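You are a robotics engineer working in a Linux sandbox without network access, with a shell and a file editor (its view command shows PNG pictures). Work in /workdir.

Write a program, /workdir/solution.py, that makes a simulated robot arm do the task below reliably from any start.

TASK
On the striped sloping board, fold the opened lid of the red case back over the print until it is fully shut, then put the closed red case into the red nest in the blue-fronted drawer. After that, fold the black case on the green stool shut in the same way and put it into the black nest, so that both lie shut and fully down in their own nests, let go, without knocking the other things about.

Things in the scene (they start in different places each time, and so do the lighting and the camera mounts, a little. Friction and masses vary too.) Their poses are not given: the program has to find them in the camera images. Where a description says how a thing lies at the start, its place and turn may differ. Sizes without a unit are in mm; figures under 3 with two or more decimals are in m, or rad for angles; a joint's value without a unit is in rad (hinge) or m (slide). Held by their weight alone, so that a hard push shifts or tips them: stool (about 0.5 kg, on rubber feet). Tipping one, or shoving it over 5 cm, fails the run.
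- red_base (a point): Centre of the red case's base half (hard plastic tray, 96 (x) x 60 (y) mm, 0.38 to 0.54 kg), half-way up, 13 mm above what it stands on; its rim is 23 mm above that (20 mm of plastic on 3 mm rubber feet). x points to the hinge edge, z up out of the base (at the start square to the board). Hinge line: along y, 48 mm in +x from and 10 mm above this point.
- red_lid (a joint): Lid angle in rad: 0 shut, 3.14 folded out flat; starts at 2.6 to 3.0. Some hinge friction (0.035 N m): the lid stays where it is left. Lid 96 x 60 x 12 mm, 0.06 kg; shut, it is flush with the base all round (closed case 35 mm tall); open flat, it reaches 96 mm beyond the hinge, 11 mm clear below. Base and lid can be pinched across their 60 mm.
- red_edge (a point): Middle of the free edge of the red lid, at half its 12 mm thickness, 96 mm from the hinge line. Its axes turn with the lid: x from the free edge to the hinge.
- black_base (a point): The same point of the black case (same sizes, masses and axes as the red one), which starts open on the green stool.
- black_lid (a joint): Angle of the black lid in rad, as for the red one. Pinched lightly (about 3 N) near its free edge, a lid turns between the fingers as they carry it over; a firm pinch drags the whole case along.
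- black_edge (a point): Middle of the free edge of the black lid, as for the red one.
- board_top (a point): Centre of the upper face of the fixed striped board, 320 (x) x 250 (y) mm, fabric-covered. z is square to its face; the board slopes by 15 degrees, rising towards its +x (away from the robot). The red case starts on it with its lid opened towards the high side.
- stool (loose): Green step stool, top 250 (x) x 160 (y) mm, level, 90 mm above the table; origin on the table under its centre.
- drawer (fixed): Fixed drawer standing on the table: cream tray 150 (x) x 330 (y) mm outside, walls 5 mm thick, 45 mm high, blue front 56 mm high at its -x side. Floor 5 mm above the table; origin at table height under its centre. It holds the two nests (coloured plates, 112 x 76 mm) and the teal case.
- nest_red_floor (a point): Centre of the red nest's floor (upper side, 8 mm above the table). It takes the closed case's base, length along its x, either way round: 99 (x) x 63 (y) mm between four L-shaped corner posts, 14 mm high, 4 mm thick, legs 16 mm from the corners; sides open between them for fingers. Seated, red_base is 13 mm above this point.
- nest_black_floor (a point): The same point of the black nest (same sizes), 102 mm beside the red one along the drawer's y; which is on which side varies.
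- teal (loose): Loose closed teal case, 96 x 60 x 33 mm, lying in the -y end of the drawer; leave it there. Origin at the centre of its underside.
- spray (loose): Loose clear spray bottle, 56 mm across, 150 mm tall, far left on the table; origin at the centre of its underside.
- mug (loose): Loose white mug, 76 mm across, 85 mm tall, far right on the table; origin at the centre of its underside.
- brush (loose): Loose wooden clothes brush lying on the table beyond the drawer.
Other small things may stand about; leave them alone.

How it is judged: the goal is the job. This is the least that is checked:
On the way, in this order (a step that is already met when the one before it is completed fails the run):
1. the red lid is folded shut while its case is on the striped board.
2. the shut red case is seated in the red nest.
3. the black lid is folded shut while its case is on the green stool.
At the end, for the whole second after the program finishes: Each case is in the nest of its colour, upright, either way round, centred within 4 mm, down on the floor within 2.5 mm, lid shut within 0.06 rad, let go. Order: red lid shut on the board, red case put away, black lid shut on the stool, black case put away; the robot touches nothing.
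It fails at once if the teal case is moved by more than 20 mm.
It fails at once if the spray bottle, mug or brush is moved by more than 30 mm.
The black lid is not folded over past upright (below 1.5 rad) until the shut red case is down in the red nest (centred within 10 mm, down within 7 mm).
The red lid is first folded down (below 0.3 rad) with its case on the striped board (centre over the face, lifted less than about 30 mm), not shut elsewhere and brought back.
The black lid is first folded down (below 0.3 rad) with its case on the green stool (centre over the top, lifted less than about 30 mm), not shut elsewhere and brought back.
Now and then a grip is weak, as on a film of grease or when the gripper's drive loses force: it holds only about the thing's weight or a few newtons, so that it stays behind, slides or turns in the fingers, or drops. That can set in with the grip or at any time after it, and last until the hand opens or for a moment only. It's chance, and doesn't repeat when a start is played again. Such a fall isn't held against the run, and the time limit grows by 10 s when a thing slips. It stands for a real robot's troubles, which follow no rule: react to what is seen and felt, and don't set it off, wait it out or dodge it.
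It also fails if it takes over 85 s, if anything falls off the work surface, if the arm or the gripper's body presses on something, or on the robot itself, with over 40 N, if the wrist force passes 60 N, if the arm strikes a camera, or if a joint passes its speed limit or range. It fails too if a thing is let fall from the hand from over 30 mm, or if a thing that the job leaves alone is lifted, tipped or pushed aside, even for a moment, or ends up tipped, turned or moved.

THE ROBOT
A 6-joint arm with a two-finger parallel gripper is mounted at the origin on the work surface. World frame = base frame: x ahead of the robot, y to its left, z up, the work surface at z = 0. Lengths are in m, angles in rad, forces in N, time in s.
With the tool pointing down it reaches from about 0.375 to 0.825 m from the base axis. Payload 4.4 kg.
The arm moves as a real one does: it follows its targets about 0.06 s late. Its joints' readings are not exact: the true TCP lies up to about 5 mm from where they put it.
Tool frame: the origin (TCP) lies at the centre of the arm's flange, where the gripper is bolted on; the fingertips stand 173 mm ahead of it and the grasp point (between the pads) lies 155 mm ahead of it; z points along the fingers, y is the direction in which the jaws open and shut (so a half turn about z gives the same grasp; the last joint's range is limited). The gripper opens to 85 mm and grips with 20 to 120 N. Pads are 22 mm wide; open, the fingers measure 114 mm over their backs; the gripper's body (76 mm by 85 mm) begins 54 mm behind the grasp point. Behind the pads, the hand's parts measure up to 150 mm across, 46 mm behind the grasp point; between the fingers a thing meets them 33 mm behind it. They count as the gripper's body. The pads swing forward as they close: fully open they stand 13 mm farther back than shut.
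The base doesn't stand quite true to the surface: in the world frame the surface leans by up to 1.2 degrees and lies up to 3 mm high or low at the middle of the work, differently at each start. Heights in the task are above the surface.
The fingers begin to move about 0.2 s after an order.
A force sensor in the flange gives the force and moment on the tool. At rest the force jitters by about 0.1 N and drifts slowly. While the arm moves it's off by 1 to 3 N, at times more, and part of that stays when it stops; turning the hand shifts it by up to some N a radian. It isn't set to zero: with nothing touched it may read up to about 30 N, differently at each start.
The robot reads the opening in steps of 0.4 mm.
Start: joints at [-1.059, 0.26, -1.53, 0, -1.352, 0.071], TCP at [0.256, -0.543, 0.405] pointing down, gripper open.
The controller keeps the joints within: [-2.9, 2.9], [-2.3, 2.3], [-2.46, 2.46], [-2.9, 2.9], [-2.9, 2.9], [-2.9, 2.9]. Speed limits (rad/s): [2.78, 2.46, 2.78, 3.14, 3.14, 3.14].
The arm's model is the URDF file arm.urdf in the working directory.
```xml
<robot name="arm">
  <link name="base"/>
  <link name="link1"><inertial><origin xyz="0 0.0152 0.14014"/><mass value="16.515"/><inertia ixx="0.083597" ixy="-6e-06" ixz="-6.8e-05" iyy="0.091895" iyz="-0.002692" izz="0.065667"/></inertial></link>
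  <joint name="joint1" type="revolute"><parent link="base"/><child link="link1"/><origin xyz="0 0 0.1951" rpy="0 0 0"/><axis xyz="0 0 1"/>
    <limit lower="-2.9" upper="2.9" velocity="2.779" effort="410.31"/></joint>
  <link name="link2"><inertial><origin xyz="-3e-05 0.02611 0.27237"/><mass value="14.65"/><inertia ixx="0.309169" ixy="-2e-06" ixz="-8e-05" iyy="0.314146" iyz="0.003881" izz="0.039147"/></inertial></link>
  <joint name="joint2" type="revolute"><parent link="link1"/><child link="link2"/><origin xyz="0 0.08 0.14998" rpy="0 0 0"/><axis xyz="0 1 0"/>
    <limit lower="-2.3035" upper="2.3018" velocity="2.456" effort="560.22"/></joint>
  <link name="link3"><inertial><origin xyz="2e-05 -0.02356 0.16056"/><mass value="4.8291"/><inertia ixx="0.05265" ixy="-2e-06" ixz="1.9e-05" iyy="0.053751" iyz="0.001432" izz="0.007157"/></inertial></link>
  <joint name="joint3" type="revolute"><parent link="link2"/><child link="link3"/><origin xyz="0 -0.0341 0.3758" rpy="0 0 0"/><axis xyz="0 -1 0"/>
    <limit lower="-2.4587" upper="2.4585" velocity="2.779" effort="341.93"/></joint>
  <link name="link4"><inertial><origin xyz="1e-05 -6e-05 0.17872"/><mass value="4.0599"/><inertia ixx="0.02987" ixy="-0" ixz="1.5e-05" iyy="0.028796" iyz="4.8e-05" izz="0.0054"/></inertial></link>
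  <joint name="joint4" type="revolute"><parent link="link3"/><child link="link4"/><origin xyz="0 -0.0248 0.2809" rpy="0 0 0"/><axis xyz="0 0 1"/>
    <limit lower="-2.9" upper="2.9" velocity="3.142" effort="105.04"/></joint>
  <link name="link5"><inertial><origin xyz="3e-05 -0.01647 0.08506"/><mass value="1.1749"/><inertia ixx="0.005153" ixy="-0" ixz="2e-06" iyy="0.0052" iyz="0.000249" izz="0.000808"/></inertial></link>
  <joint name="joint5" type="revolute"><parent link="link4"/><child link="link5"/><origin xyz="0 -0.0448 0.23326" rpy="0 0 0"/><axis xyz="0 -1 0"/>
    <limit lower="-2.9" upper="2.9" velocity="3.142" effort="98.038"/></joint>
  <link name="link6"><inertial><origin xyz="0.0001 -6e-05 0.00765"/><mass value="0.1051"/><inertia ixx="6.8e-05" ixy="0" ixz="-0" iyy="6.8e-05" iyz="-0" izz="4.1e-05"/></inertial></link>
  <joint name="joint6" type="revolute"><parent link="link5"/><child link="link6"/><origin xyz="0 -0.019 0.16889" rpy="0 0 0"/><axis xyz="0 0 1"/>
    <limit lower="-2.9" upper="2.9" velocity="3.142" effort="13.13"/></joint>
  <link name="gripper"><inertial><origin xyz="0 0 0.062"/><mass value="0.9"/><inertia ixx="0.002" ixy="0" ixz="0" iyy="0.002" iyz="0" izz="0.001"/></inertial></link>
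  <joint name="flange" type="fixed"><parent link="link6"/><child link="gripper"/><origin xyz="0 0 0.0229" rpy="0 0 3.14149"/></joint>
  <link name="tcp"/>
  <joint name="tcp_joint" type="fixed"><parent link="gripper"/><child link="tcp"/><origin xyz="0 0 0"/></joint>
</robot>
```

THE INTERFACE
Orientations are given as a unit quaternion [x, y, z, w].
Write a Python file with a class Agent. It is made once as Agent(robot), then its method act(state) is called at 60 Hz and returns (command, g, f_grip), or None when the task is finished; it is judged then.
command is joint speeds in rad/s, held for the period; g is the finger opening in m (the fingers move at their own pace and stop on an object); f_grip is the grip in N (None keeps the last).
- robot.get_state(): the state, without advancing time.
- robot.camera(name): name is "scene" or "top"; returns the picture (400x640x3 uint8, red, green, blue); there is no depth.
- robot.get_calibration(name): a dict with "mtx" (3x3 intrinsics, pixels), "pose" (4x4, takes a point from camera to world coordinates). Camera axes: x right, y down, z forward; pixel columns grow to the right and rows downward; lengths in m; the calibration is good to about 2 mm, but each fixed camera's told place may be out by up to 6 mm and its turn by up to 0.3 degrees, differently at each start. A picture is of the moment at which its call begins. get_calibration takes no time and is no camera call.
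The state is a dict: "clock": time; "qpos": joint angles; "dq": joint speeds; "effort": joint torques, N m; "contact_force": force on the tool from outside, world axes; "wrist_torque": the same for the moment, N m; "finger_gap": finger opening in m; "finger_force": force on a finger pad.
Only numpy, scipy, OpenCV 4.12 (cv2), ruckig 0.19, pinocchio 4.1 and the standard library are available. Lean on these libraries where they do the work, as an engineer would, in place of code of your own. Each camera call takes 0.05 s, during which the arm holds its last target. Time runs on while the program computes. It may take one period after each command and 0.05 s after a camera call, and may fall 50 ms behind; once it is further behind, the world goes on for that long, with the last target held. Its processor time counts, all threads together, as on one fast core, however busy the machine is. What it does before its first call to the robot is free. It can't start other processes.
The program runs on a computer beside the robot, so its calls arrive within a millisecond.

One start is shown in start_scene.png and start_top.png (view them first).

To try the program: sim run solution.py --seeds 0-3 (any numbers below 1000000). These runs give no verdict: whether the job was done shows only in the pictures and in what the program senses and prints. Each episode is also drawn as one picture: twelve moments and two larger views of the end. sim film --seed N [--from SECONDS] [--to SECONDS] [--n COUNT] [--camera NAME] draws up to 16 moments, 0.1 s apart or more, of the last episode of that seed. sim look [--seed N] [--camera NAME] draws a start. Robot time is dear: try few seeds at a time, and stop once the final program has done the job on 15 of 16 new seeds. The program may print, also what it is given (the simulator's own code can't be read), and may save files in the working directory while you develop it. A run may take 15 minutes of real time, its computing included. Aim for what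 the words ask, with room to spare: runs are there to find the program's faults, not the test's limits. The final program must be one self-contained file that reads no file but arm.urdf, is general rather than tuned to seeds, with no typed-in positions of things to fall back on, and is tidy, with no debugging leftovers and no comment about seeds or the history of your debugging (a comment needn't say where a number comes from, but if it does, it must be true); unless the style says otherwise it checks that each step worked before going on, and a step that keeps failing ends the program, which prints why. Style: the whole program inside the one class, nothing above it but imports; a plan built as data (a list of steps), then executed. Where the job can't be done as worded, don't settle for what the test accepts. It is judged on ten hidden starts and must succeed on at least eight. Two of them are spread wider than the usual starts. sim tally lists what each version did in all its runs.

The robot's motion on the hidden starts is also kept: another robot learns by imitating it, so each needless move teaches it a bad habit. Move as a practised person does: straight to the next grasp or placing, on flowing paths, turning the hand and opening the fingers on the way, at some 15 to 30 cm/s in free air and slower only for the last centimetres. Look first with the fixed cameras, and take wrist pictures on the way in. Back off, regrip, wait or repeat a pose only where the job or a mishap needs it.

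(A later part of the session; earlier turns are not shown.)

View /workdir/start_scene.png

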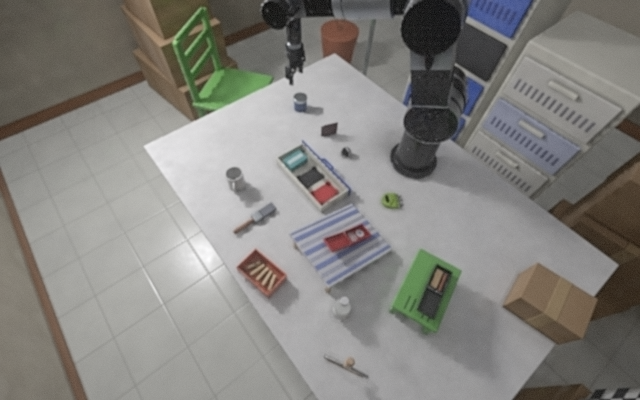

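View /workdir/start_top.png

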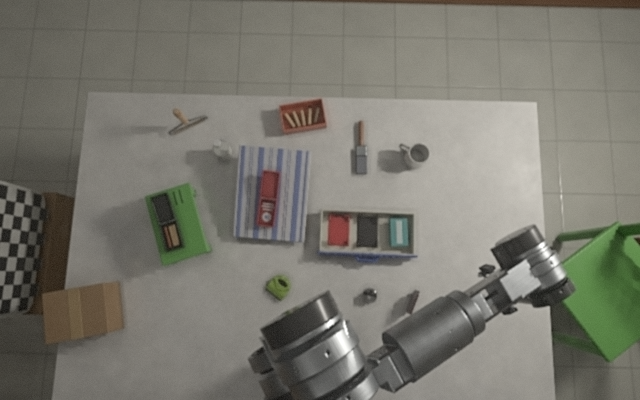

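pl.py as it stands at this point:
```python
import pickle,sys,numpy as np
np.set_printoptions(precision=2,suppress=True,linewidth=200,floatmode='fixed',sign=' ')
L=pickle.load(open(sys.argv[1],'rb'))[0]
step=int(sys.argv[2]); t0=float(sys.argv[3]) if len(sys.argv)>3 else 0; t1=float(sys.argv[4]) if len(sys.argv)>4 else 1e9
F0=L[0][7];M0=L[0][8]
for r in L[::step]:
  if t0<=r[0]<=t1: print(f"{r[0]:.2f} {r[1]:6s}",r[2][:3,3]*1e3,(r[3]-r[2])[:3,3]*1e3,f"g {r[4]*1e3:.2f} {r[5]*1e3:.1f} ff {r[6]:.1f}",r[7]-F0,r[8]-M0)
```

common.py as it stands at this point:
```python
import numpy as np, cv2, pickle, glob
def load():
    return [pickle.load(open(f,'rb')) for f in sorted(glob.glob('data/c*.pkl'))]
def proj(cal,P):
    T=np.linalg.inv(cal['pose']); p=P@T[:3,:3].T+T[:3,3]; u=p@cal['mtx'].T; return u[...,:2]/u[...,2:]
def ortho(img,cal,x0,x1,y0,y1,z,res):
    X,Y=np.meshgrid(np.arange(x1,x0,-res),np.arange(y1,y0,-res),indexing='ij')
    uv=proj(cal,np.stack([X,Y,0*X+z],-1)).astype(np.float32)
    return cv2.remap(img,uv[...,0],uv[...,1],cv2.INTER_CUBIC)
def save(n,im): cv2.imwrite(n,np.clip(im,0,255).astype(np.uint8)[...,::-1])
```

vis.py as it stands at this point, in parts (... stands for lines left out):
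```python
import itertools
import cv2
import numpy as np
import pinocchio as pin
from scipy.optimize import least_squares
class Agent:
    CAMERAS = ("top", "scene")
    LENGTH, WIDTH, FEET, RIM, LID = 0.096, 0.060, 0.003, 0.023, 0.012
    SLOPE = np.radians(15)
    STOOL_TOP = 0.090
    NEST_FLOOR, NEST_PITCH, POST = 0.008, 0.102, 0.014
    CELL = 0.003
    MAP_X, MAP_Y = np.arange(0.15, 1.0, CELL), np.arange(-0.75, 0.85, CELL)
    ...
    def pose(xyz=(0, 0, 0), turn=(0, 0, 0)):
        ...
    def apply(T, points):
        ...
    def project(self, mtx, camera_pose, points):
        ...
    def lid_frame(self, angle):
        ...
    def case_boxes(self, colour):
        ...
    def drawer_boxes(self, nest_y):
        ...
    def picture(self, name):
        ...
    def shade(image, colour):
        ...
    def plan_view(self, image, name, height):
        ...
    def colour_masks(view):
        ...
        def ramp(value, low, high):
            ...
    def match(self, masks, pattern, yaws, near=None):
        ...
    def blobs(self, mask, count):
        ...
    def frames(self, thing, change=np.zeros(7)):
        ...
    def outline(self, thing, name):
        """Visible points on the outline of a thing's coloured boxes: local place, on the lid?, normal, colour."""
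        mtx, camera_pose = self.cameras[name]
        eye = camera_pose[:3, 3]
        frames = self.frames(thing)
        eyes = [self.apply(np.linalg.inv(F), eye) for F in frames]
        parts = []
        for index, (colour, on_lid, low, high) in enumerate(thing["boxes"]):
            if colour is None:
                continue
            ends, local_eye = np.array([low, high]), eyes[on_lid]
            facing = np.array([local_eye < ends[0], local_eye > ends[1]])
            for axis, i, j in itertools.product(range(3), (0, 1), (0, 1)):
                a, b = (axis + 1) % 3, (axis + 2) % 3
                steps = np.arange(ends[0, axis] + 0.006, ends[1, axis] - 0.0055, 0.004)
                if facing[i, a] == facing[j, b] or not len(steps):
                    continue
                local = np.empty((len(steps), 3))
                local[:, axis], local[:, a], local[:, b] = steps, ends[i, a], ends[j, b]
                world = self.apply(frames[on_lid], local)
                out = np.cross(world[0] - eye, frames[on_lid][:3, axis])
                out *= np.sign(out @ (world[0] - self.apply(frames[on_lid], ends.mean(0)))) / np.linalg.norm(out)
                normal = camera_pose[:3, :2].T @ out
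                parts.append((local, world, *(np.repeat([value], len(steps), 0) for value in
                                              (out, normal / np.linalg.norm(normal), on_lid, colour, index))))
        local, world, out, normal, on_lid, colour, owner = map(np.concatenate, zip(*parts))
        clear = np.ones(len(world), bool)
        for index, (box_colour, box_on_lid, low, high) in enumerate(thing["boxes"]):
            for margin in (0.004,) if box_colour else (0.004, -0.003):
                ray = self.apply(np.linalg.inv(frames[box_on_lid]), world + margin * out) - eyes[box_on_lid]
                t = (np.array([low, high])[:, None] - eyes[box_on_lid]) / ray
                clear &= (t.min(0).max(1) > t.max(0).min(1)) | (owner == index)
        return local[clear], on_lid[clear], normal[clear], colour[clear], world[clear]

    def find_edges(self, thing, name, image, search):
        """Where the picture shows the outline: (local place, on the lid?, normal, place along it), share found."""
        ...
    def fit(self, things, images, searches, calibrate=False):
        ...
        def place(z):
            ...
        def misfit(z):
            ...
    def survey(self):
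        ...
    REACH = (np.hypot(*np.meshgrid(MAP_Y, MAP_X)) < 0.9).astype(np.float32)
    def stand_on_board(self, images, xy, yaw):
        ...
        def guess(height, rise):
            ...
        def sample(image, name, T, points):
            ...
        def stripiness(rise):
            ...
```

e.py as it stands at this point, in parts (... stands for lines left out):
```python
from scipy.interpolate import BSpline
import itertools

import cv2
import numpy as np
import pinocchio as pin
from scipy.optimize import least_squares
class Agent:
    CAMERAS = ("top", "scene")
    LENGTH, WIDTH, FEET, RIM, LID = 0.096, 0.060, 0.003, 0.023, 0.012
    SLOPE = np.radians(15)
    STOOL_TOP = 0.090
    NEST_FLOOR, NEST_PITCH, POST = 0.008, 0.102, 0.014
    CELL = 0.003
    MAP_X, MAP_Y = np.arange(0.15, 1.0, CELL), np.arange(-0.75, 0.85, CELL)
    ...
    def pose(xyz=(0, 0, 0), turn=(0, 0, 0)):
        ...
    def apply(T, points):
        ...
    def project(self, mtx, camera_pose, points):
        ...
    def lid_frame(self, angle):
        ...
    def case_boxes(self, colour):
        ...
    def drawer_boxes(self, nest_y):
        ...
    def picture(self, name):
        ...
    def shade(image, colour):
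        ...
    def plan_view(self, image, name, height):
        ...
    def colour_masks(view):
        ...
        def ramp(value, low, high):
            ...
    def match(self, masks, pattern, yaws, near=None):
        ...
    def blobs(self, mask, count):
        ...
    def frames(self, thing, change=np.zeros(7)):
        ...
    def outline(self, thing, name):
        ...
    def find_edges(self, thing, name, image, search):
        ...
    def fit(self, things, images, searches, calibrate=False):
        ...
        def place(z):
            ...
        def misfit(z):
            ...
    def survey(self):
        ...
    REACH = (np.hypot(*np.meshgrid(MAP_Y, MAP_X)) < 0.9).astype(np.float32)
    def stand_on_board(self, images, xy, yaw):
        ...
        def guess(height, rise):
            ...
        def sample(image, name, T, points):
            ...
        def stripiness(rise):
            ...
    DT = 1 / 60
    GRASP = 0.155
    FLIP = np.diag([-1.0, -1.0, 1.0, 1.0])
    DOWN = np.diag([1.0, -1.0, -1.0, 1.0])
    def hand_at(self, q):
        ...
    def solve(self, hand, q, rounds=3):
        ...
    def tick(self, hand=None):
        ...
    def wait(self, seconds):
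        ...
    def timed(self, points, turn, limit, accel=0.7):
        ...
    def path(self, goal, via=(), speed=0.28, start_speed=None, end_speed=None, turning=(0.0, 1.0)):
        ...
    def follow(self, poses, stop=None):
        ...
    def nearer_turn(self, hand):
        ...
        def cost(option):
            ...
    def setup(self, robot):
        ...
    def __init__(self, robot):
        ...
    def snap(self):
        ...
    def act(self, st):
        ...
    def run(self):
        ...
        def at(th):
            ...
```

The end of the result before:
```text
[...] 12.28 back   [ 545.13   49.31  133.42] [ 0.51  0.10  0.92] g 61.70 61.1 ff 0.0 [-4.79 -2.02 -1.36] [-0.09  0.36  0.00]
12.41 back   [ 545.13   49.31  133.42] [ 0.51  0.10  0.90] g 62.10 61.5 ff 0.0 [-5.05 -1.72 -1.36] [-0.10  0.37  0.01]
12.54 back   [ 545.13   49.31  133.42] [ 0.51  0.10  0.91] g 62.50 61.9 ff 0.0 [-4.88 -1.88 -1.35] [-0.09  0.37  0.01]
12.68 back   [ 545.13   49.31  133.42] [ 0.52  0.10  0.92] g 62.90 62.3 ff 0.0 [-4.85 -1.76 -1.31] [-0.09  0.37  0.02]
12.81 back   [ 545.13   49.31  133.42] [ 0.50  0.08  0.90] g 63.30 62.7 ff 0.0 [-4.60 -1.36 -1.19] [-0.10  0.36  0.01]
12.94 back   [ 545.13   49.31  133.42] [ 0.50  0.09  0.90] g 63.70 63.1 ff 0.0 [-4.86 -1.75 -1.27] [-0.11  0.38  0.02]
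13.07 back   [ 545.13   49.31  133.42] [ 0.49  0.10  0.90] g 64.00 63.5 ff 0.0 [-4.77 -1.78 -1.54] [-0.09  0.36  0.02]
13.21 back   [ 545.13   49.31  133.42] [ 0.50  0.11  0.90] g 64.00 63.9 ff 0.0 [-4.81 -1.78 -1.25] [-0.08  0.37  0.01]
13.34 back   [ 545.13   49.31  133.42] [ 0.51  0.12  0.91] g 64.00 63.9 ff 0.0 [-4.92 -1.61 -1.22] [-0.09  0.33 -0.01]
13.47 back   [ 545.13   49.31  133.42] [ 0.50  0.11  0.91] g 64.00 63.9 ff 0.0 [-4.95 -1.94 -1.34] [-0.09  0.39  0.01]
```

```bash
cd /workdir; python3 - <<'E'
s=open('vis.py').read()
a=s.index("        clear = np.ones"); b=s.index("        return local[clear]")
s=s[:a]+'''        clear = np.ones(len(world), bool)
        blockers = [(frames[lid], low, high, (0.004,) if tint else (0.004, -0.003))
                    for tint, lid, low, high in thing["boxes"]]
        blockers += [(*box, (0.005, -0.003)) for box in thing.get("clutter", ())]
        for index, (frame, low, high, margins) in enumerate(blockers):
            origin = (eye - frame[:3, 3]) @ frame[:3, :3]
            for margin in margins:
                t = (np.array([low, high])[:, None] - origin) / ((world + margin * out - eye) @ frame[:3, :3])
                clear &= (t.min(0).max(1) > t.max(0).min(1)) | (owner == index)
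'''+s[b:]
open('vis.py','w').write(s)
E
cat > exp2.py <<'E'

    def __init__(self, robot):
        self.setup(robot); self.log=[]; self.pics=[]; self.tag=''
        self.gen=self.run()
    def snap(self,**k):
        im={n:self.robot.camera(n) for n in self.CAMERAS}
        import copy
        self.pics.append((self.tag,self.hand_at(self.state['qpos']),im,copy.deepcopy(k)))
        return {n:i.astype(np.float32) for n,i in im.items()}
    def act(self, st):
        self.state=st
        self.log.append((st['clock'],self.tag,self.hand.copy(),self.hand_at(st['qpos']),self.opening,st['finger_gap'],st['finger_force'],st['contact_force'],st['wrist_torque'],self.q.copy(),st['qpos']))
        c=next(self.gen,None)
        if c is None:
            import pickle,time; pickle.dump((self.log,self.pics,self.cases,self.drawer,self.cameras),open(f'logs/{time.time_ns()}.pkl','wb'))
        return c
    def wrench(self,n=1):
        return np.mean([np.r_[r[7],r[8]] for r in self.log[-n:]],0)
    def side_force(self,zero,lever=0.16):
        M=(self.wrench(2)-zero)[3:]
        return np.cross(M,self.hand[:3,2])/lever
    def hand_boxes(self):
        H=self.hand_at(self.state['qpos'])
        return [(H,(-0.017,0.028,-0.04),(0.017,0.05,0.016)),(H,(-0.017,-0.05,-0.04),(0.017,-0.028,0.016)),
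                (H,(-0.022,-0.07,-0.1),(0.022,0.07,-0.025)),(H,(-0.045,-0.045,-0.35),(0.045,0.045,-0.054))]
    def run(self):
        self.survey()
        for col in ('red','black'):
            yield from self.one(col)
    def one(self,col):
        c=self.cases[col]; B=c['pose'].copy(); n=B[:3,2]
        R=self.nearer_turn(B@self.DOWN)
        def at(th):
            H=R.copy(); H[:3,3]=self.apply(B@self.lid_frame(th),(-0.08,0,0.006))+0.002*n; return H
        H=at(c['lid'])
        self.tag='app'
        p=self.hand[:3,3]
        via=[H[:3,3]+0.12*n] if col=='red' else [np.r_[p[:2],0.1],np.r_[p[:2],0.24],np.r_[H[:2,3],0.26]]
        for i,h in enumerate(self.path(H,via,end_speed=0.08,turning=(0.15,0.85))):
            if i==45: self.opening=0.085
            yield from self.tick(h)
        self.tag='pinch'
        self.grip=20.
        self.opening=0.0600
        yield from self.wait(0.18)
        zero=self.wrench(5)
        side=B[:3,1]; first=None
        for i in range(40):
            yield from self.tick()
            f=self.side_force(zero)@side
            if first is None and abs(f)>0.4 and self.state['finger_force']>0.1:
                first=np.sign(f)*(self.state['finger_gap']-0.06)/2
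            if self.state['finger_gap']<0.061: break
        print('first',first)
        shift=first or 0
        yield from self.wait(0.1)
        self.tag='fold'
        ths=np.linspace(c['lid'],0,200)
        pts=np.array([at(t)[:3,3] for t in ths]+[at(0)[:3,3]-d*n for d in np.linspace(0.0005,0.009,18)])
        lim=np.where(np.r_[ths,np.zeros(18)]<0.3,0.05,0.15)
        idx=self.timed(pts,np.zeros(len(pts)),lim,0.4)
        off=0; hist=[self.opening]*14
        for k,i in enumerate(idx):
            H=R.copy(); H[:3,3]=[np.interp(i,np.arange(len(pts)),pts[:,j]) for j in range(3)]
            f=self.side_force(zero)@side
            off+=0.008*self.DT*np.clip(f-np.clip(f,-0.3,0.3),-2,2)
            H[:3,3]+=side*(off+shift*min(1,k/15))
            hist.append(self.opening)
            want=hist[-14]+(self.state['finger_force']-3.0)/21000
            self.opening+=0.2*(want-self.opening)
            yield from self.tick(H)
            if (self.wrench()-zero)[:3]@n>20: print('blocked'); break
        print('off',off)
        self.tag='regr'
        self.opening=0.068
        yield from self.wait(0.25)
        B[:3,3]+=side*(off+shift)
        G=R.copy(); G[:3,3]=self.apply(B,(0,0,0.022))
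        yield from self.follow(self.path(G,speed=0.15))
        self.tag='grip'; self.opening=0.05; self.grip=70.
        yield from self.wait(0.15)
        zero=self.wrench(4)
        yield from self.wait(0.3)
        c.update(lid=0.0,spread=(0.006,0.006,0,0,0,0.03,0.2),clutter=self.hand_boxes())
        im=self.snap(c=c)
        self.fit([c],im,(3,1.5))
        held=np.linalg.inv(self.hand_at(self.state['qpos']))@c['pose']
        print(col,'held',held[:3,3].round(4),pin.log3(held[:3,:3]@(np.linalg.inv(R)@B)[:3,:3].T).round(3),c['lid'],c['seen'])
        held[:3,:3]=(np.linalg.inv(R)@B)[:3,:3]
        N=self.drawer['pose']@self.pose((0,self.nest_y[col],self.NEST_FLOOR))
        opts=[N,N@self.FLIP]
        def cost(o):
            w=self.solve(o@self.pose((0,0,0.12))@np.linalg.inv(held),self.q,25)[5]; return abs(w-self.q[5])+10*(abs(w)>2.6)
        NN=min(opts,key=cost)
        hover=NN@self.pose((0,0,0.12))@np.linalg.inv(held)
        self.tag='carry'
        p=self.hand[:3,3]
        top=0.17 if col=='red' else 0.20
        via=[p+n*(top-p[2])] + ([] if col=='red' else [np.r_[(p[:2]+2*hover[:2,3])/3,top]])
        yield from self.follow(self.path(hover,via,start_speed=0.1,turning=(0.1,0.95)))
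        self.tag='hover'
        yield from self.wait(0.12)
        Hm=self.hand_at(self.state['qpos'])
        c.update(pose=Hm@held,lid=0.0,spread=(0.005,0.005,0.001,0,0.03,0.005,0.02),clutter=self.hand_boxes()+[(N,(-0.056,-0.038,0),(0.056,0.038,0.01))])
        im=self.snap(c=c)
        self.fit([c],{'scene':im['scene']},(3,1.5))
        h2=np.linalg.inv(Hm)@c['pose']
        print(col,'hover',h2[:3,3].round(4),pin.log3(h2[:3,:3]@held[:3,:3].T).round(3),c['lid'],c['seen'])
        held=np.linalg.inv(self.hand)@c['pose']
        flip=np.linalg.inv(N)@NN
        def hand_for(xyz,tilt): return N@self.pose(xyz,(tilt*0.06,-tilt*0.04,0))@flip@np.linalg.inv(held)
        self.tag='down'
        x=np.array([0.003,0.003,0.022])
        yield from self.follow(self.path(hand_for(x,1),end_speed=0.06,speed=0.2))
        self.tag='ins'
        yield from self.wait(0.15)
        zero=self.wrench(5); touched=False
        for i in range(400):
            w=self.wrench(1)-zero
            F=N[:3,:3].T@w[:3]
            touched|=F[2]>2
            v=np.zeros(3)
            v[2]=np.clip((F[2]-5)*0.002,-0.015,0.01)
            if touched or x[2]<0.008: v[:2]=np.clip((F[:2]-4)*0.0015,-0.006,0.01)
            x+=v*self.DT
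            yield from self.tick(hand_for(x,np.clip((x[2]-0.002)/0.005,0,1)))
            if i%6==0: print(round(self.state['clock'],2),(x*1e3).round(1),F.round(1),(N[:3,:3].T@w[3:]).round(2))
            if x[2]<0.004 and F[2]>4.5: break
        self.tag='rel'
        self.opening=0.068
        yield from self.wait(0.45)
        self.snap()
        if col=='black':
            yield from self.follow(self.path(self.pose((0,0,0.1))@self.hand))
            self.snap()
E
mkdir -p logs; mk(){ (echo "from scipy.interpolate import BSpline"; cat vis.py mot.py $1) > e.py; }; mk exp2.py; sim run e.py --seeds 0-0;  python3 pl.py logs/$(ls logs|tail -1) 5 3.7 9
```

```text
seed 0: stopped at 7.41 s: the force at the wrist passed 60 N (7.41 s, 0.47 s of it while the program computed)
  peaks (forces smoothed over 0.04 s; joint_speed as a share of its limit): {'wrist_N': 67.73, 'joint_speed': 0.23}
  printed:
    first -0.0028950000000000017
    off 0.0019170389624999535
seed 0 drawn, picture: /workdir/pics/film_26_0.png
1 run
Traceback (most recent call last):
  File "/workdir/pl.py", line 3, in <module>
    L=pickle.load(open(sys.argv[1],'rb'))[0]
                  ~~~~^^^^^^^^^^^^^^^^^^
IsADirectoryError: [Errno 21] Is a directory: 'logs/'
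```

View /workdir/pics/film_26_0.png

```bash
cd /workdir; sim film --seed 0 --from 5.5 --to 7.4 --n 12
```

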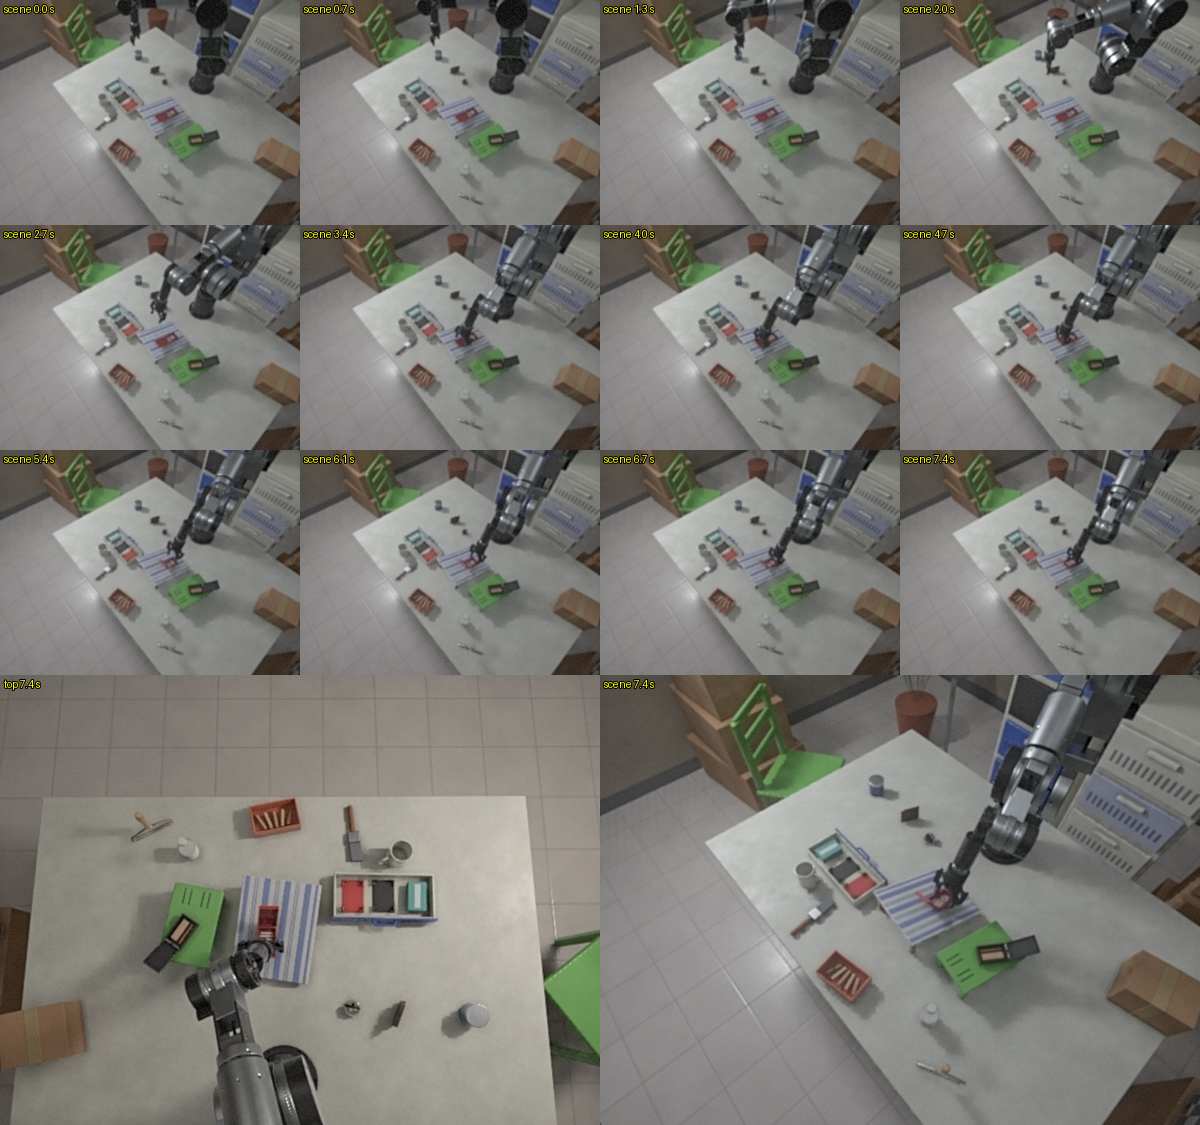

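```text
picture: /workdir/pics/part_0_0.png
```

```bash
cd /workdir; python3 - <<'E'
s=open('exp2.py').read()
s=s.replace("self.gen=self.run()","self.gen=self.run(); import time; self.f=open(f'logs/{time.time_ns()}.pkl','wb',buffering=0)")
s=s.replace("copy.deepcopy(k)))","copy.deepcopy(k),dict(self.cameras)))\n        import pickle; self.f.write(pickle.dumps(('pic',self.pics[-1])))")
a=s.index("        if c is None:"); b=s.index("        return c\n")
s=s[:a]+"        import pickle; self.f.write(pickle.dumps(('log',self.log[-1])))\n"+s[b:]
s=s.replace("        self.tag='regr'\n","        self.snap()\n        yield from self.wait(0.1)\n        return\n        self.tag='regr'\n").replace("('red','black'):","('red',):")
open('exp2.py','w').write(s)
E
cat >> common.py <<'E'
def rd(f):
    if isinstance(f,int) or f.lstrip('-').isdigit(): f=sorted(glob.glob('logs/*.pkl'))[int(f)]
    o={'log':[],'pic':[]}
    with open(f,'rb') as h:
        while 1:
            try: k,v=pickle.load(h)
            except Exception: break
            o.setdefault(k,[]).append(v)
    return o
E
sed -i "s/^L=.*/from common import rd; L=rd(sys.argv[1])['log']/" pl.py
mk(){ (echo "from scipy.interpolate import BSpline"; cat vis.py mot.py $1) > e.py; }; mk exp2.py; sim run e.py --seeds 0-0;  python3 pl.py -1 3 3.6 9
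python3 -c "
from common import *
p=rd(-1)['pic'][-1]
o=[]
for n in ('top','scene'):
  c=proj(dict(mtx=p[4][n][0],pose=p[4][n][1]),p[1][:3,3]).astype(int); o.append(cv2.resize(p[2][n][c[1]-50:c[1]+50,c[0]-50:c[0]+50],None,fx=7,fy=7,interpolation=cv2.INTER_CUBIC)*1.4)
save('t.png',np.hstack(o))"
```

View /workdir/t.png

```text
seed 0: ran (8.23 s, 0.45 s of it while the program computed)
  peaks (forces smoothed over 0.04 s; joint_speed as a share of its limit): {'wrist_N': 4.08, 'joint_speed': 0.23}
  printed:
    first -0.0028950000000000017
    off 0.00187354586314613
seed 0 drawn, picture: /workdir/pics/film_27_0.png
1 run
3.60 app    [ 544.98   49.33  133.97] [-0.96  0.12  4.42] g 85.00 85.1 ff 0.0 [-5.01 -1.80 -1.53] [-0.10  0.37  0.01]
3.65 app    [ 545.11   49.31  133.48] [-0.12  0.31  3.02] g 85.00 85.1 ff 0.0 [-4.88 -1.71 -1.39] [-0.09  0.36  0.01]
3.70 pinch  [ 545.13   49.31  133.42] [-0.17  0.29  1.36] g 60.00 85.1 ff 0.0 [-4.91 -1.83 -1.34] [-0.09  0.36  0.01]
3.75 pinch  [ 545.13   49.31  133.42] [-0.40  0.21  0.38] g 60.00 85.1 ff 0.0 [-4.93 -1.70 -1.82] [-0.07  0.38  0.02]
3.80 pinch  [ 545.13   49.31  133.42] [-0.44  0.14  0.15] g 60.00 85.1 ff 0.0 [-4.99 -1.93 -1.35] [-0.12  0.39  0.03]
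3.85 pinch  [ 545.13   49.31  133.42] [-0.31  0.16  0.25] g 60.00 85.1 ff 0.0 [-5.00 -1.90 -1.04] [-0.10  0.36  0.00]
3.90 pinch  [ 545.13   49.31  133.42] [-0.14  0.18  0.39] g 60.00 83.6 ff 0.0 [-4.77 -2.11 -1.48] [-0.10  0.35  0.01]
3.95 pinch  [ 545.13   49.31  133.42] [ 0.03  0.21  0.54] g 60.00 77.4 ff 0.0 [-5.02 -1.75 -1.22] [-0.09  0.37  0.01]
4.00 pinch  [ 545.13   49.31  133.42] [ 0.19  0.22  0.69] g 60.00 70.4 ff 0.0 [-5.34 -1.58 -1.26] [-0.07  0.37 -0.00]
4.05 pinch  [ 545.13   49.31  133.42] [ 0.35  0.22  0.83] g 60.00 63.5 ff 0.5 [-4.64 -2.69 -0.85] [-0.28  0.29 -0.03]
4.10 pinch  [ 545.13   49.31  133.42] [ 0.46  0.21  0.92] g 60.00 60.0 ff 0.6 [-5.20 -2.93 -1.03] [-0.28  0.40 -0.04]
4.15 pinch  [ 545.13   49.31  133.42] [ 0.46  0.20  0.93] g 60.00 60.0 ff 1.6 [-6.02 -2.76 -1.07] [-0.34  0.50 -0.02]
4.20 fold   [ 545.12   49.15  133.42] [ 0.45  0.37  0.92] g 59.99 60.0 ff 1.6 [-5.81 -2.91 -1.05] [-0.32  0.52 -0.03]
4.25 fold   [ 544.98   48.14  133.65] [ 0.60  1.39  0.71] g 59.96 60.0 ff 1.6 [-5.74 -2.87 -1.12] [-0.33  0.50 -0.03]
4.30 fold   [ 544.70   47.11  134.27] [ 0.89  2.40  0.09] g 59.95 60.0 ff 1.6 [-5.84 -2.51 -1.07] [-0.27  0.53 -0.01]
4.35 fold   [ 544.13   46.51  135.61] [ 1.51  2.60 -1.25] g 59.94 60.0 ff 0.9 [-4.70 -0.77 -1.24] [ 0.12  0.32  0.06]
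4.40 fold   [ 543.18   46.44  137.87] [ 2.59  2.04 -3.23] g 59.92 60.0 ff 1.3 [-7.64 -1.11 -3.39] [ 0.01  0.83  0.01]
4.45 fold   [ 541.68   46.13  141.04] [ 4.17  1.88 -5.15] g 59.92 60.0 ff 2.3 [-5.43 -0.41 -3.99] [ 0.08  0.60 -0.05]
4.50 fold   [ 539.59   46.63  145.00] [ 5.00  0.69 -6.52] g 59.94 60.0 ff 3.8 [-4.23 -0.80 -3.86] [ 0.13  0.33 -0.05]
4.55 fold   [ 536.75   47.24  149.68] [ 6.22 -0.60 -6.79] g 59.97 60.0 ff 5.3 [-6.86 -0.26 -5.67] [ 0.07  0.91 -0.10]
4.60 fold   [ 532.99   47.73  154.93] [ 8.22 -1.84 -6.00] g 60.02 60.0 ff 6.7 [-6.00 -0.78 -5.01] [ 0.08  0.78 -0.09]
4.65 fold   [ 528.33   48.28  160.37] [10.25 -2.86 -4.72] g 60.06 60.0 ff 7.5 [-5.55 -1.13 -5.29] [ 0.08  0.71 -0.11]
4.70 fold   [ 522.98   48.85  165.57] [11.73 -3.42 -3.08] g 60.10 60.0 ff 7.5 [-6.25 -1.73 -4.56] [ 0.07  0.72 -0.09]
4.75 fold   [ 517.16   49.46  170.26] [12.72 -3.59 -1.15] g 60.13 60.0 ff 7.4 [-5.37 -1.95 -3.62] [ 0.07  0.52 -0.08]
4.80 fold   [ 510.93   50.12  174.38] [13.60 -3.44  0.88] g 60.15 60.0 ff 6.1 [-3.92 -1.26 -2.98] [ 0.08  0.23 -0.04]
4.85 fold   [ 504.35   50.85  177.90] [14.33 -3.19  2.78] g 60.15 60.0 ff 4.9 [-3.37 -1.69 -2.61] [ 0.07  0.19 -0.02]
4.90 fold   [ 497.46   51.57  180.79] [14.78 -2.87  4.34] g 60.14 60.0 ff 3.7 [-3.93 -1.50 -2.84] [ 0.05  0.36 -0.04]
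4.95 fold   [ 490.33   52.21  183.01] [15.02 -2.43  5.53] g 60.12 60.0 ff 1.9 [-4.14 -1.18 -3.07] [ 0.02  0.42 -0.03]
5.00 fold   [ 483.01   52.74  184.57] [15.17 -1.92  6.41] g 60.07 60.0 ff 0.1 [-4.14 -2.37 -1.09] [-0.14  0.37  0.02]
5.05 fold   [ 475.58   53.16  185.43] [15.21 -1.38  7.15] g 60.04 60.0 ff 0.0 [-4.71 -2.06 -1.21] [-0.09  0.35  0.02]
5.10 fold   [ 468.09   53.59  185.60] [15.09 -0.93  7.77] g 60.02 60.0 ff 0.0 [-5.37 -1.71 -1.61] [-0.11  0.36  0.01]
5.15 fold   [ 460.63   54.00  185.06] [14.87 -0.52  8.36] g 60.01 60.0 ff 0.0 [-5.92 -2.15 -1.60] [-0.11  0.37 -0.00]
5.20 fold   [ 453.24   54.39  183.83] [14.59 -0.07  9.01] g 59.99 60.0 ff 0.0 [-4.65 -2.40 -1.71] [-0.10  0.38  0.01]
5.25 fold   [ 446.00   54.76  181.91] [ 14.40   0.09   9.82] g 59.96 60.0 ff 0.0 [-4.92 -3.11 -0.75] [-0.11  0.40  0.01]
5.30 fold   [ 438.98   55.11  179.33] [ 14.20   0.12  10.70] g 59.93 60.0 ff 0.0 [-4.13 -1.92 -1.43] [-0.10  0.37  0.02]
5.35 fold   [ 432.22   55.43  176.10] [ 13.91   0.26  11.57] g 59.91 60.0 ff 0.0 [-4.41 -1.63 -0.09] [-0.08  0.36  0.03]
5.40 fold   [ 425.79   55.72  172.25] [ 13.19   0.26  12.32] g 59.89 60.0 ff 0.0 [-5.17 -1.30 -1.83] [-0.10  0.36  0.01]
5.45 fold   [ 419.75   55.98  167.82] [ 11.93   0.06  12.89] g 59.87 60.0 ff 0.0 [-5.00 -1.63 -0.55] [-0.10  0.36  0.03]
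5.50 fold   [ 414.15   56.21  162.85] [10.17 -0.33 13.28] g 59.84 60.0 ff 0.0 [-6.20 -2.48 -1.14] [-0.13  0.42  0.01]
5.55 fold   [ 409.03   56.40  157.37] [ 9.35 -0.34 13.87] g 59.82 60.0 ff 0.0 [-5.01 -1.47  0.04] [-0.10  0.40  0.00]
5.60 fold   [ 404.45   56.54  151.44] [ 9.01 -0.12 14.51] g 59.79 60.0 ff 0.0 [-5.11 -1.67 -0.62] [-0.08  0.37  0.03]
5.65 fold   [ 400.44   56.65  145.11] [  8.46   0.03  15.04] g 59.77 60.0 ff 0.0 [-5.45 -1.77 -0.36] [-0.09  0.39 -0.00]
5.70 fold   [ 397.08   56.72  138.54] [  7.96   0.24  15.52] g 59.75 60.0 ff 0.0 [-5.71 -2.17 -1.57] [-0.12  0.44  0.02]
5.75 fold   [ 394.52   56.75  132.18] [  9.36   1.16  17.47] g 59.72 60.0 ff 0.0 [-6.03 -2.46 -2.14] [-0.12  0.50  0.01]
5.80 fold   [ 392.73   56.75  126.49] [ 13.85   3.29  22.22] g 59.70 60.0 ff 0.0 [-5.66 -2.13 -2.09] [-0.13  0.48  0.02]
5.85 fold   [ 391.58   56.72  121.67] [ 19.14   5.72  27.33] g 59.67 59.6 ff 0.0 [-4.55 -1.90 -1.15] [-0.11  0.37  0.01]
5.90 fold   [ 390.87   56.69  117.78] [ 22.78   7.50  30.21] g 59.65 59.6 ff 0.0 [-4.79 -2.39 -0.33] [-0.10  0.38  0.01]
5.95 fold   [ 390.45   56.66  114.71] [ 25.04   8.66  31.16] g 59.63 59.6 ff 0.0 [-4.13 -1.79 -0.87] [-0.09  0.39  0.02]
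6.00 fold   [ 390.18   56.63  112.12] [ 26.39   9.33  31.08] g 59.60 59.6 ff 0.0 [-4.20 -1.33 -0.89] [-0.10  0.41  0.01]
6.05 fold   [ 390.01   56.59  109.63] [ 27.33   9.77  30.90] g 59.58 59.6 ff 0.0 [-5.19 -1.92 -1.38] [-0.13  0.45  0.00]
6.10 fold   [ 389.92   56.55  107.13] [ 28.60  10.28  31.44] g 59.55 59.6 ff 0.0 [-4.88 -1.35 -1.37] [-0.10  0.41  0.01]
6.15 fold   [ 389.90   56.51  104.63] [ 30.22  10.95  32.65] g 59.53 59.6 ff 0.0 [-4.83 -1.75 -1.14] [-0.12  0.41  0.01]
6.20 fold   [ 389.96   56.46  102.13] [ 31.99  11.67  34.31] g 59.51 59.6 ff 0.0 [-4.81 -1.92 -1.02] [-0.11  0.40  0.01]
6.25 fold   [ 390.10   56.40   99.64] [ 33.65  12.41  36.05] g 59.48 59.6 ff 0.0 [-5.26 -1.87 -1.17] [-0.11  0.42  0.03]
6.30 fold   [ 390.32   56.34   97.15] [ 35.16  13.14  37.72] g 59.46 59.6 ff 0.0 [-5.29 -2.05 -1.15] [-0.12  0.43  0.02]
6.35 fold   [ 390.61   56.28   94.66] [ 36.39  13.80  39.08] g 59.44 59.6 ff 0.0 [-4.96 -1.81 -0.74] [-0.12  0.44  0.03]
6.40 fold   [ 390.98   56.22   92.20] [ 37.39  14.43  40.12] g 59.41 59.6 ff 0.0 [-5.01 -2.00 -1.36] [-0.11  0.44  0.03]
6.45 fold   [ 391.50   56.14   89.76] [ 38.07  15.01  40.75] g 59.39 59.6 ff 0.0 [-4.98 -1.62 -1.16] [-0.13  0.42  0.01]
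6.50 fold   [ 392.13   56.06   87.35] [ 38.50  15.56  40.99] g 59.36 59.6 ff 0.0 [-5.28 -1.87 -1.15] [-0.12  0.42  0.01]
6.55 fold   [ 392.72   55.99   85.07] [ 38.76  16.04  40.71] g 59.34 59.6 ff 0.0 [-5.31 -2.17 -1.20] [-0.12  0.44  0.04]
6.60 fold   [ 393.17   55.93   83.36] [ 38.89  16.40  39.61] g 59.32 59.6 ff 0.0 [-4.83 -2.01 -1.20] [-0.11  0.42  0.01]
6.65 fold   [ 393.40   55.90   82.47] [ 38.80  16.36  37.69] g 59.29 59.2 ff 0.0 [-4.37 -1.77 -1.55] [-0.12  0.41  0.01]
6.70 fold   [ 393.47   55.89   82.21] [ 38.42  15.89  35.61] g 59.27 59.2 ff 0.0 [-4.14 -1.63 -1.40] [-0.10  0.43  0.03]
6.85 fold   [ 393.48   55.89   82.18] [ 38.14  14.71  34.19] g 59.25 59.2 ff 0.0 [-4.64 -1.73 -1.20] [-0.12  0.43  0.02]
6.90 fold   [ 393.48   55.89   82.18] [ 38.30  14.54  34.44] g 59.25 59.2 ff 0.0 [-5.22 -1.84 -0.83] [-0.13  0.43  0.02]
```

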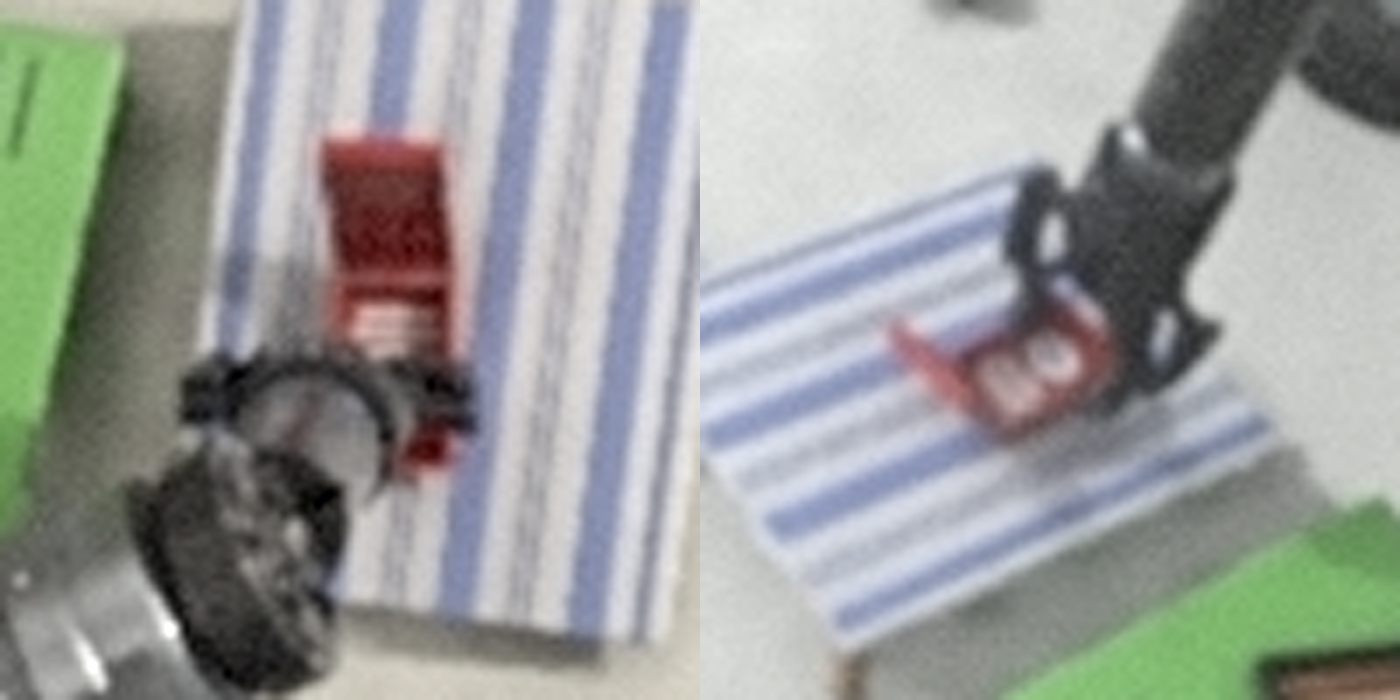

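```bash
cd /workdir; python3 -c "
from common import *
np.set_printoptions(precision=1,suppress=True,linewidth=200,floatmode='fixed',sign=' ')
L=rd(-1)['log'][1:]
t=np.array([r[0] for r in L]);qc=np.array([r[9] for r in L]);q=np.array([r[10] for r in L])
v=np.gradient(qc,axis=0)*60; a=np.gradient(v,axis=0)*60
for i in range(0,len(t),6): print(f'{t[i]:.2f}',qc[i,2].round(2),v[i]*1e3,(qc-q)[i]*1e3)
np.set_printoptions(precision=4)
for j in range(6):
  vm=np.gradient(q[:,j])*60
  A=np.c_[v[:,j],a[:,j],np.tanh(vm/0.01),np.ones(len(t))][:-30]; e=(qc-q)[:-30,j]; c=np.linalg.lstsq(A,e,rcond=None)[0]; print(j,c,np.std(e-A@c))
"
```

```text
0.57 -1.53 [ 6.4 -8.3 -9.9  0.0  1.6  6.4] [-0.0 -0.0  0.0  0.0  0.0 -0.0]
0.67 -1.53 [ 48.4 -62.0 -73.8   0.1  11.8  48.4] [ 2.3 -3.0 -3.5  0.0  0.6  2.3]
0.77 -1.55 [ 140.2 -175.1 -207.2    0.1   32.1  140.1] [  9.4 -11.4 -15.1   0.0   2.7   6.3]
0.87 -1.57 [ 243.9 -288.9 -337.7    0.3   48.8  243.8] [ 16.5 -21.5 -25.6   0.1   6.3  11.3]
0.97 -1.61 [ 356.5 -389.2 -446.9    0.4   57.7  356.4] [ 21.4 -27.0 -28.5   0.1   5.6  16.9]
1.07 -1.66 [ 430.5 -422.5 -474.7    0.5   52.3  430.4] [ 25.8 -27.7 -29.3   0.1   5.8  21.8]
1.17 -1.71 [ 455.8 -398.1 -438.1    0.5   40.1  455.7] [ 26.4 -22.1 -25.7   0.1   5.2  23.6]
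1.27 -1.75 [ 475.4 -406.8 -437.2    8.3   70.7  312.1] [ 26.3 -17.2 -23.4   0.5   6.0  19.6]
1.37 -1.79 [ 496.4 -419.3 -440.3   12.8  107.2  150.2] [ 27.0 -17.7 -24.7   1.6   8.0  11.0]
1.47 -1.84 [ 519.1 -424.9 -436.8   13.5  138.3   15.1] [ 28.2 -19.8 -25.2   3.0   9.7   3.5]
1.57 -1.88 [ 542.1 -422.7 -427.1   11.9  164.6  -95.2] [ 29.6 -20.6 -24.4   4.3  11.2  -3.4]
1.67 -1.92 [ 563.9 -411.4 -410.7    8.7  186.4 -180.5] [ 30.8 -19.6 -23.2   5.3  12.4 -11.0]
1.77 -1.96 [ 583.9 -391.0 -388.6    4.5  205.0 -243.5] [ 31.9 -17.6 -21.9   4.7  13.5 -14.8]
1.87 -2.0 [ 601.2 -360.7 -360.9   -0.9  221.1 -284.3] [ 32.9 -15.1 -20.2   4.3  14.4 -17.4]
1.97 -2.04 [ 615.3 -320.1 -327.9   -7.6  235.2 -303.1] [ 33.6 -12.1 -18.2   3.9  15.2 -18.7]
2.07 -2.07 [ 625.9 -269.1 -290.1  -16.2  247.9 -300.2] [ 34.2  -8.7 -16.0   2.7  15.9 -19.0]
2.17 -2.09 [ 632.6 -208.3 -247.9  -27.0  259.4 -275.3] [ 34.5  -4.7 -13.4   0.6  16.5 -18.1]
2.27 -2.12 [ 635.3 -138.1 -201.6  -40.5  269.6 -228.2] [ 34.6  -0.1 -10.7  -2.8  17.1 -16.0]
2.37 -2.13 [ 634.1  -59.7 -151.5  -57.1  278.1 -157.8] [ 34.5   4.9  -7.7  -7.3  17.6 -12.8]
2.47 -2.15 [628.6  25.6 -97.8 -76.7 283.9 -64.1] [34.2 10.2 -4.5 -7.9 18.0 -8.3]
2.57 -2.15 [618.5 116.7 -40.9 -99.1 286.1  52.9] [33.6 17.5 -1.1 -9.2 18.2 -2.6]
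2.67 -2.15 [ 603.0  212.5   19.6 -123.2  283.2  192.8] [ 32.7  28.2   2.4 -10.5  18.1   8.5]
2.77 -2.15 [ 580.7  312.4   83.6 -146.9  274.5  353.3] [ 31.4  36.9   7.7 -11.7  17.7  15.9]
2.87 -2.14 [ 549.0  416.5  151.0 -166.7  259.9  529.7] [ 29.7  43.1  18.6 -12.9  17.1  24.8]
2.97 -2.12 [ 496.8  504.5  198.3 -168.2  269.1  599.4] [ 27.1  48.2  26.1 -13.6  16.8  31.7]
3.07 -2.1 [ 385.2  524.1  190.0 -141.7  299.5  484.4] [ 21.7  49.5  25.1 -12.4  18.6  28.1]
3.17 -2.08 [218.6 424.4 126.1 -93.2 275.8 295.1] [ 11.3  41.5  19.3 -10.1  18.1  19.1]
3.27 -2.07 [ 92.3 278.8  59.7 -50.2 208.4 140.8] [ 2.3 26.6 13.6 -7.6 15.2 10.3]
3.37 -2.07 [ 35.9 186.7  26.1 -28.2 155.8  67.5] [-1.1 13.8 11.0 -5.6 11.3  4.8]
3.47 -2.07 [ 10.2 175.4  10.9 -21.5 162.2  38.8] [-0.0 13.0  8.7 -3.5 10.1  2.7]
3.57 -2.07 [-5.0 82.6 -0.7 -8.0 83.2  7.9] [-0.1 14.2  4.4 -2.0  6.9  1.0]
3.67 -2.07 [-0.4  3.8 -0.1 -0.3  3.9  0.2] [-0.3  6.3  1.5 -0.9  1.3  0.1]
3.77 -2.07 [ 0.0  0.0  0.0  0.0  0.0  0.0] [-0.3  1.5  0.9 -0.5  0.5 -0.0]
3.87 -2.07 [ 0.0  0.0  0.0  0.0  0.0  0.0] [-0.3  1.3  0.7 -0.3  0.3  0.0]
3.97 -2.07 [ 0.0  0.0  0.0  0.0  0.0  0.0] [-0.3  1.3  0.2 -0.1  0.2 -0.0]
4.07 -2.07 [ 0.0  0.0  0.0  0.0  0.0  0.0] [-0.3  1.3 -0.3  0.1  0.1 -0.0]
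4.17 -2.07 [ 0.0  0.0  0.0  0.0  0.0  0.0] [-0.3  1.3 -0.4  0.2  0.2  0.0]
4.27 -2.07 [-41.3 -34.7 -10.9  16.1 -19.4 -53.1] [-3.4 -0.3 -1.1  1.3 -0.4 -3.9]
4.37 -2.07 [   6.6 -106.4  -14.9    8.2  -91.5   -7.1] [-4.5 -7.0 -2.3  2.6 -5.7 -3.5]
4.47 -2.07 [  37.9 -210.5  -41.2    6.3 -172.0   17.8] [ -1.9 -18.6  -5.2   3.9 -15.4  -2.4]
4.57 -2.08 [  56.6 -332.4  -99.4    6.5 -237.2   30.1] [  3.4 -26.9 -11.6   4.3 -15.4   1.0]
4.67 -2.09 [  80.2 -422.0 -173.8   -0.0 -254.8   55.5] [  8.9 -30.3 -18.5   4.7 -16.5   4.9]
4.77 -2.11 [  97.2 -446.5 -230.5   -8.6 -224.9   79.7] [ 11.1 -27.5 -21.9   4.3 -15.6   6.0]
4.87 -2.14 [ 114.9 -458.6 -279.9  -17.2 -189.9  104.9] [ 12.1 -23.1 -24.4   3.0 -14.4   7.4]
4.97 -2.17 [ 120.8 -462.2 -324.1  -22.3 -150.4  116.8] [ 12.3 -21.0 -26.9   1.0 -12.0   8.3]
5.07 -2.2 [ 124.8 -453.1 -359.5  -26.9 -107.0  127.1] [ 12.1 -20.3 -29.1  -1.4  -9.8   8.9]
5.17 -2.24 [ 131.7 -427.7 -384.0  -32.7  -58.7  141.8] [ 12.6 -19.0 -30.5  -4.3  -7.3   9.7]
5.27 -2.28 [ 134.1 -386.3 -397.2  -37.9   -5.3  152.7] [ 12.8 -16.3 -31.1  -5.7  -4.5  10.3]
5.37 -2.32 [ 130.8 -327.1 -397.8  -42.5   54.0  158.7] [ 12.6 -11.9 -30.9  -5.8  -1.0  10.7]
5.47 -2.36 [ 120.6 -248.6 -384.6  -46.4  119.4  159.0] [ 12.0  -6.4 -30.1  -6.0   7.6  10.9]
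5.57 -2.4 [ 103.1 -150.9 -356.3  -50.0  189.9  153.0] [ 11.0   0.3 -28.2  -6.2  15.2  10.6]
5.67 -2.43 [  77.5  -34.6 -115.2  -53.0  261.5  139.5] [  9.5   8.0 -24.1  -6.4  18.8  10.2]
5.77 -2.43 [ 40.7  69.1   0.0 -46.6 271.2 101.9] [ 7.0 15.2  0.9 -5.6 19.4  7.8]
5.87 -2.43 [ 14.3  97.6   0.0 -33.0 208.3  60.6] [ 3.7 18.5  2.6 -3.4 14.3  4.9]
5.97 -2.43 [  3.6  83.9   0.0 -21.9 143.5  35.3] [ 1.7 12.5  2.7 -2.2  9.5  2.9]
6.07 -2.43 [ -0.7  94.1   0.0 -21.1 141.7  30.6] [ 1.1  4.4  2.5 -1.7  8.2  2.1]
6.17 -2.43 [ -4.7 108.5   0.0 -21.7 147.1  27.9] [ 0.6  1.8  0.8 -1.4  8.0  1.7]
6.27 -2.43 [ -8.8 122.4   0.0 -22.1 151.8  25.0] [-0.0  4.3 -0.4 -1.3  7.9  1.5]
6.37 -2.43 [-12.8 135.7   0.0 -22.5 155.5  22.0] [-1.1  7.9 -0.7 -1.2  8.0  1.2]
6.47 -2.43 [-19.7 155.3   0.0 -22.1 159.2  15.5] [-2.7 10.3 -0.6 -1.1  8.0  0.9]
6.57 -2.43 [-15.1 120.7   0.0 -17.8 122.3  12.8] [-4.6  9.3 -0.6 -1.0  7.2  0.8]
6.67 -2.43 [-2.6 20.9  0.0 -3.2 21.1  2.3] [-4.7  0.1 -0.7 -0.3  2.1  0.3]
6.87 -2.43 [ 0.0  0.0  0.0  0.0  0.0  0.0] [-1.6 -6.8 -0.6  0.1 -0.1 -0.0]
0 [ 0.0472  0.0012  0.0046 -0.0003] 0.0016246764098185667
1 [ 0.0742  0.0041 -0.0013  0.0064] 0.0046215942429021035
2 [ 0.0604 -0.0001  0.0046  0.0018] 0.00413574250708563
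3 [ 0.0746 -0.0029  0.0033  0.0016] 0.0015590307468674957
4 [ 0.0560 -0.0002  0.0028 -0.0006] 0.0011182104108853515
5 [ 0.0495 -0.0016  0.0024 -0.0008] 0.0008902871357954691
```

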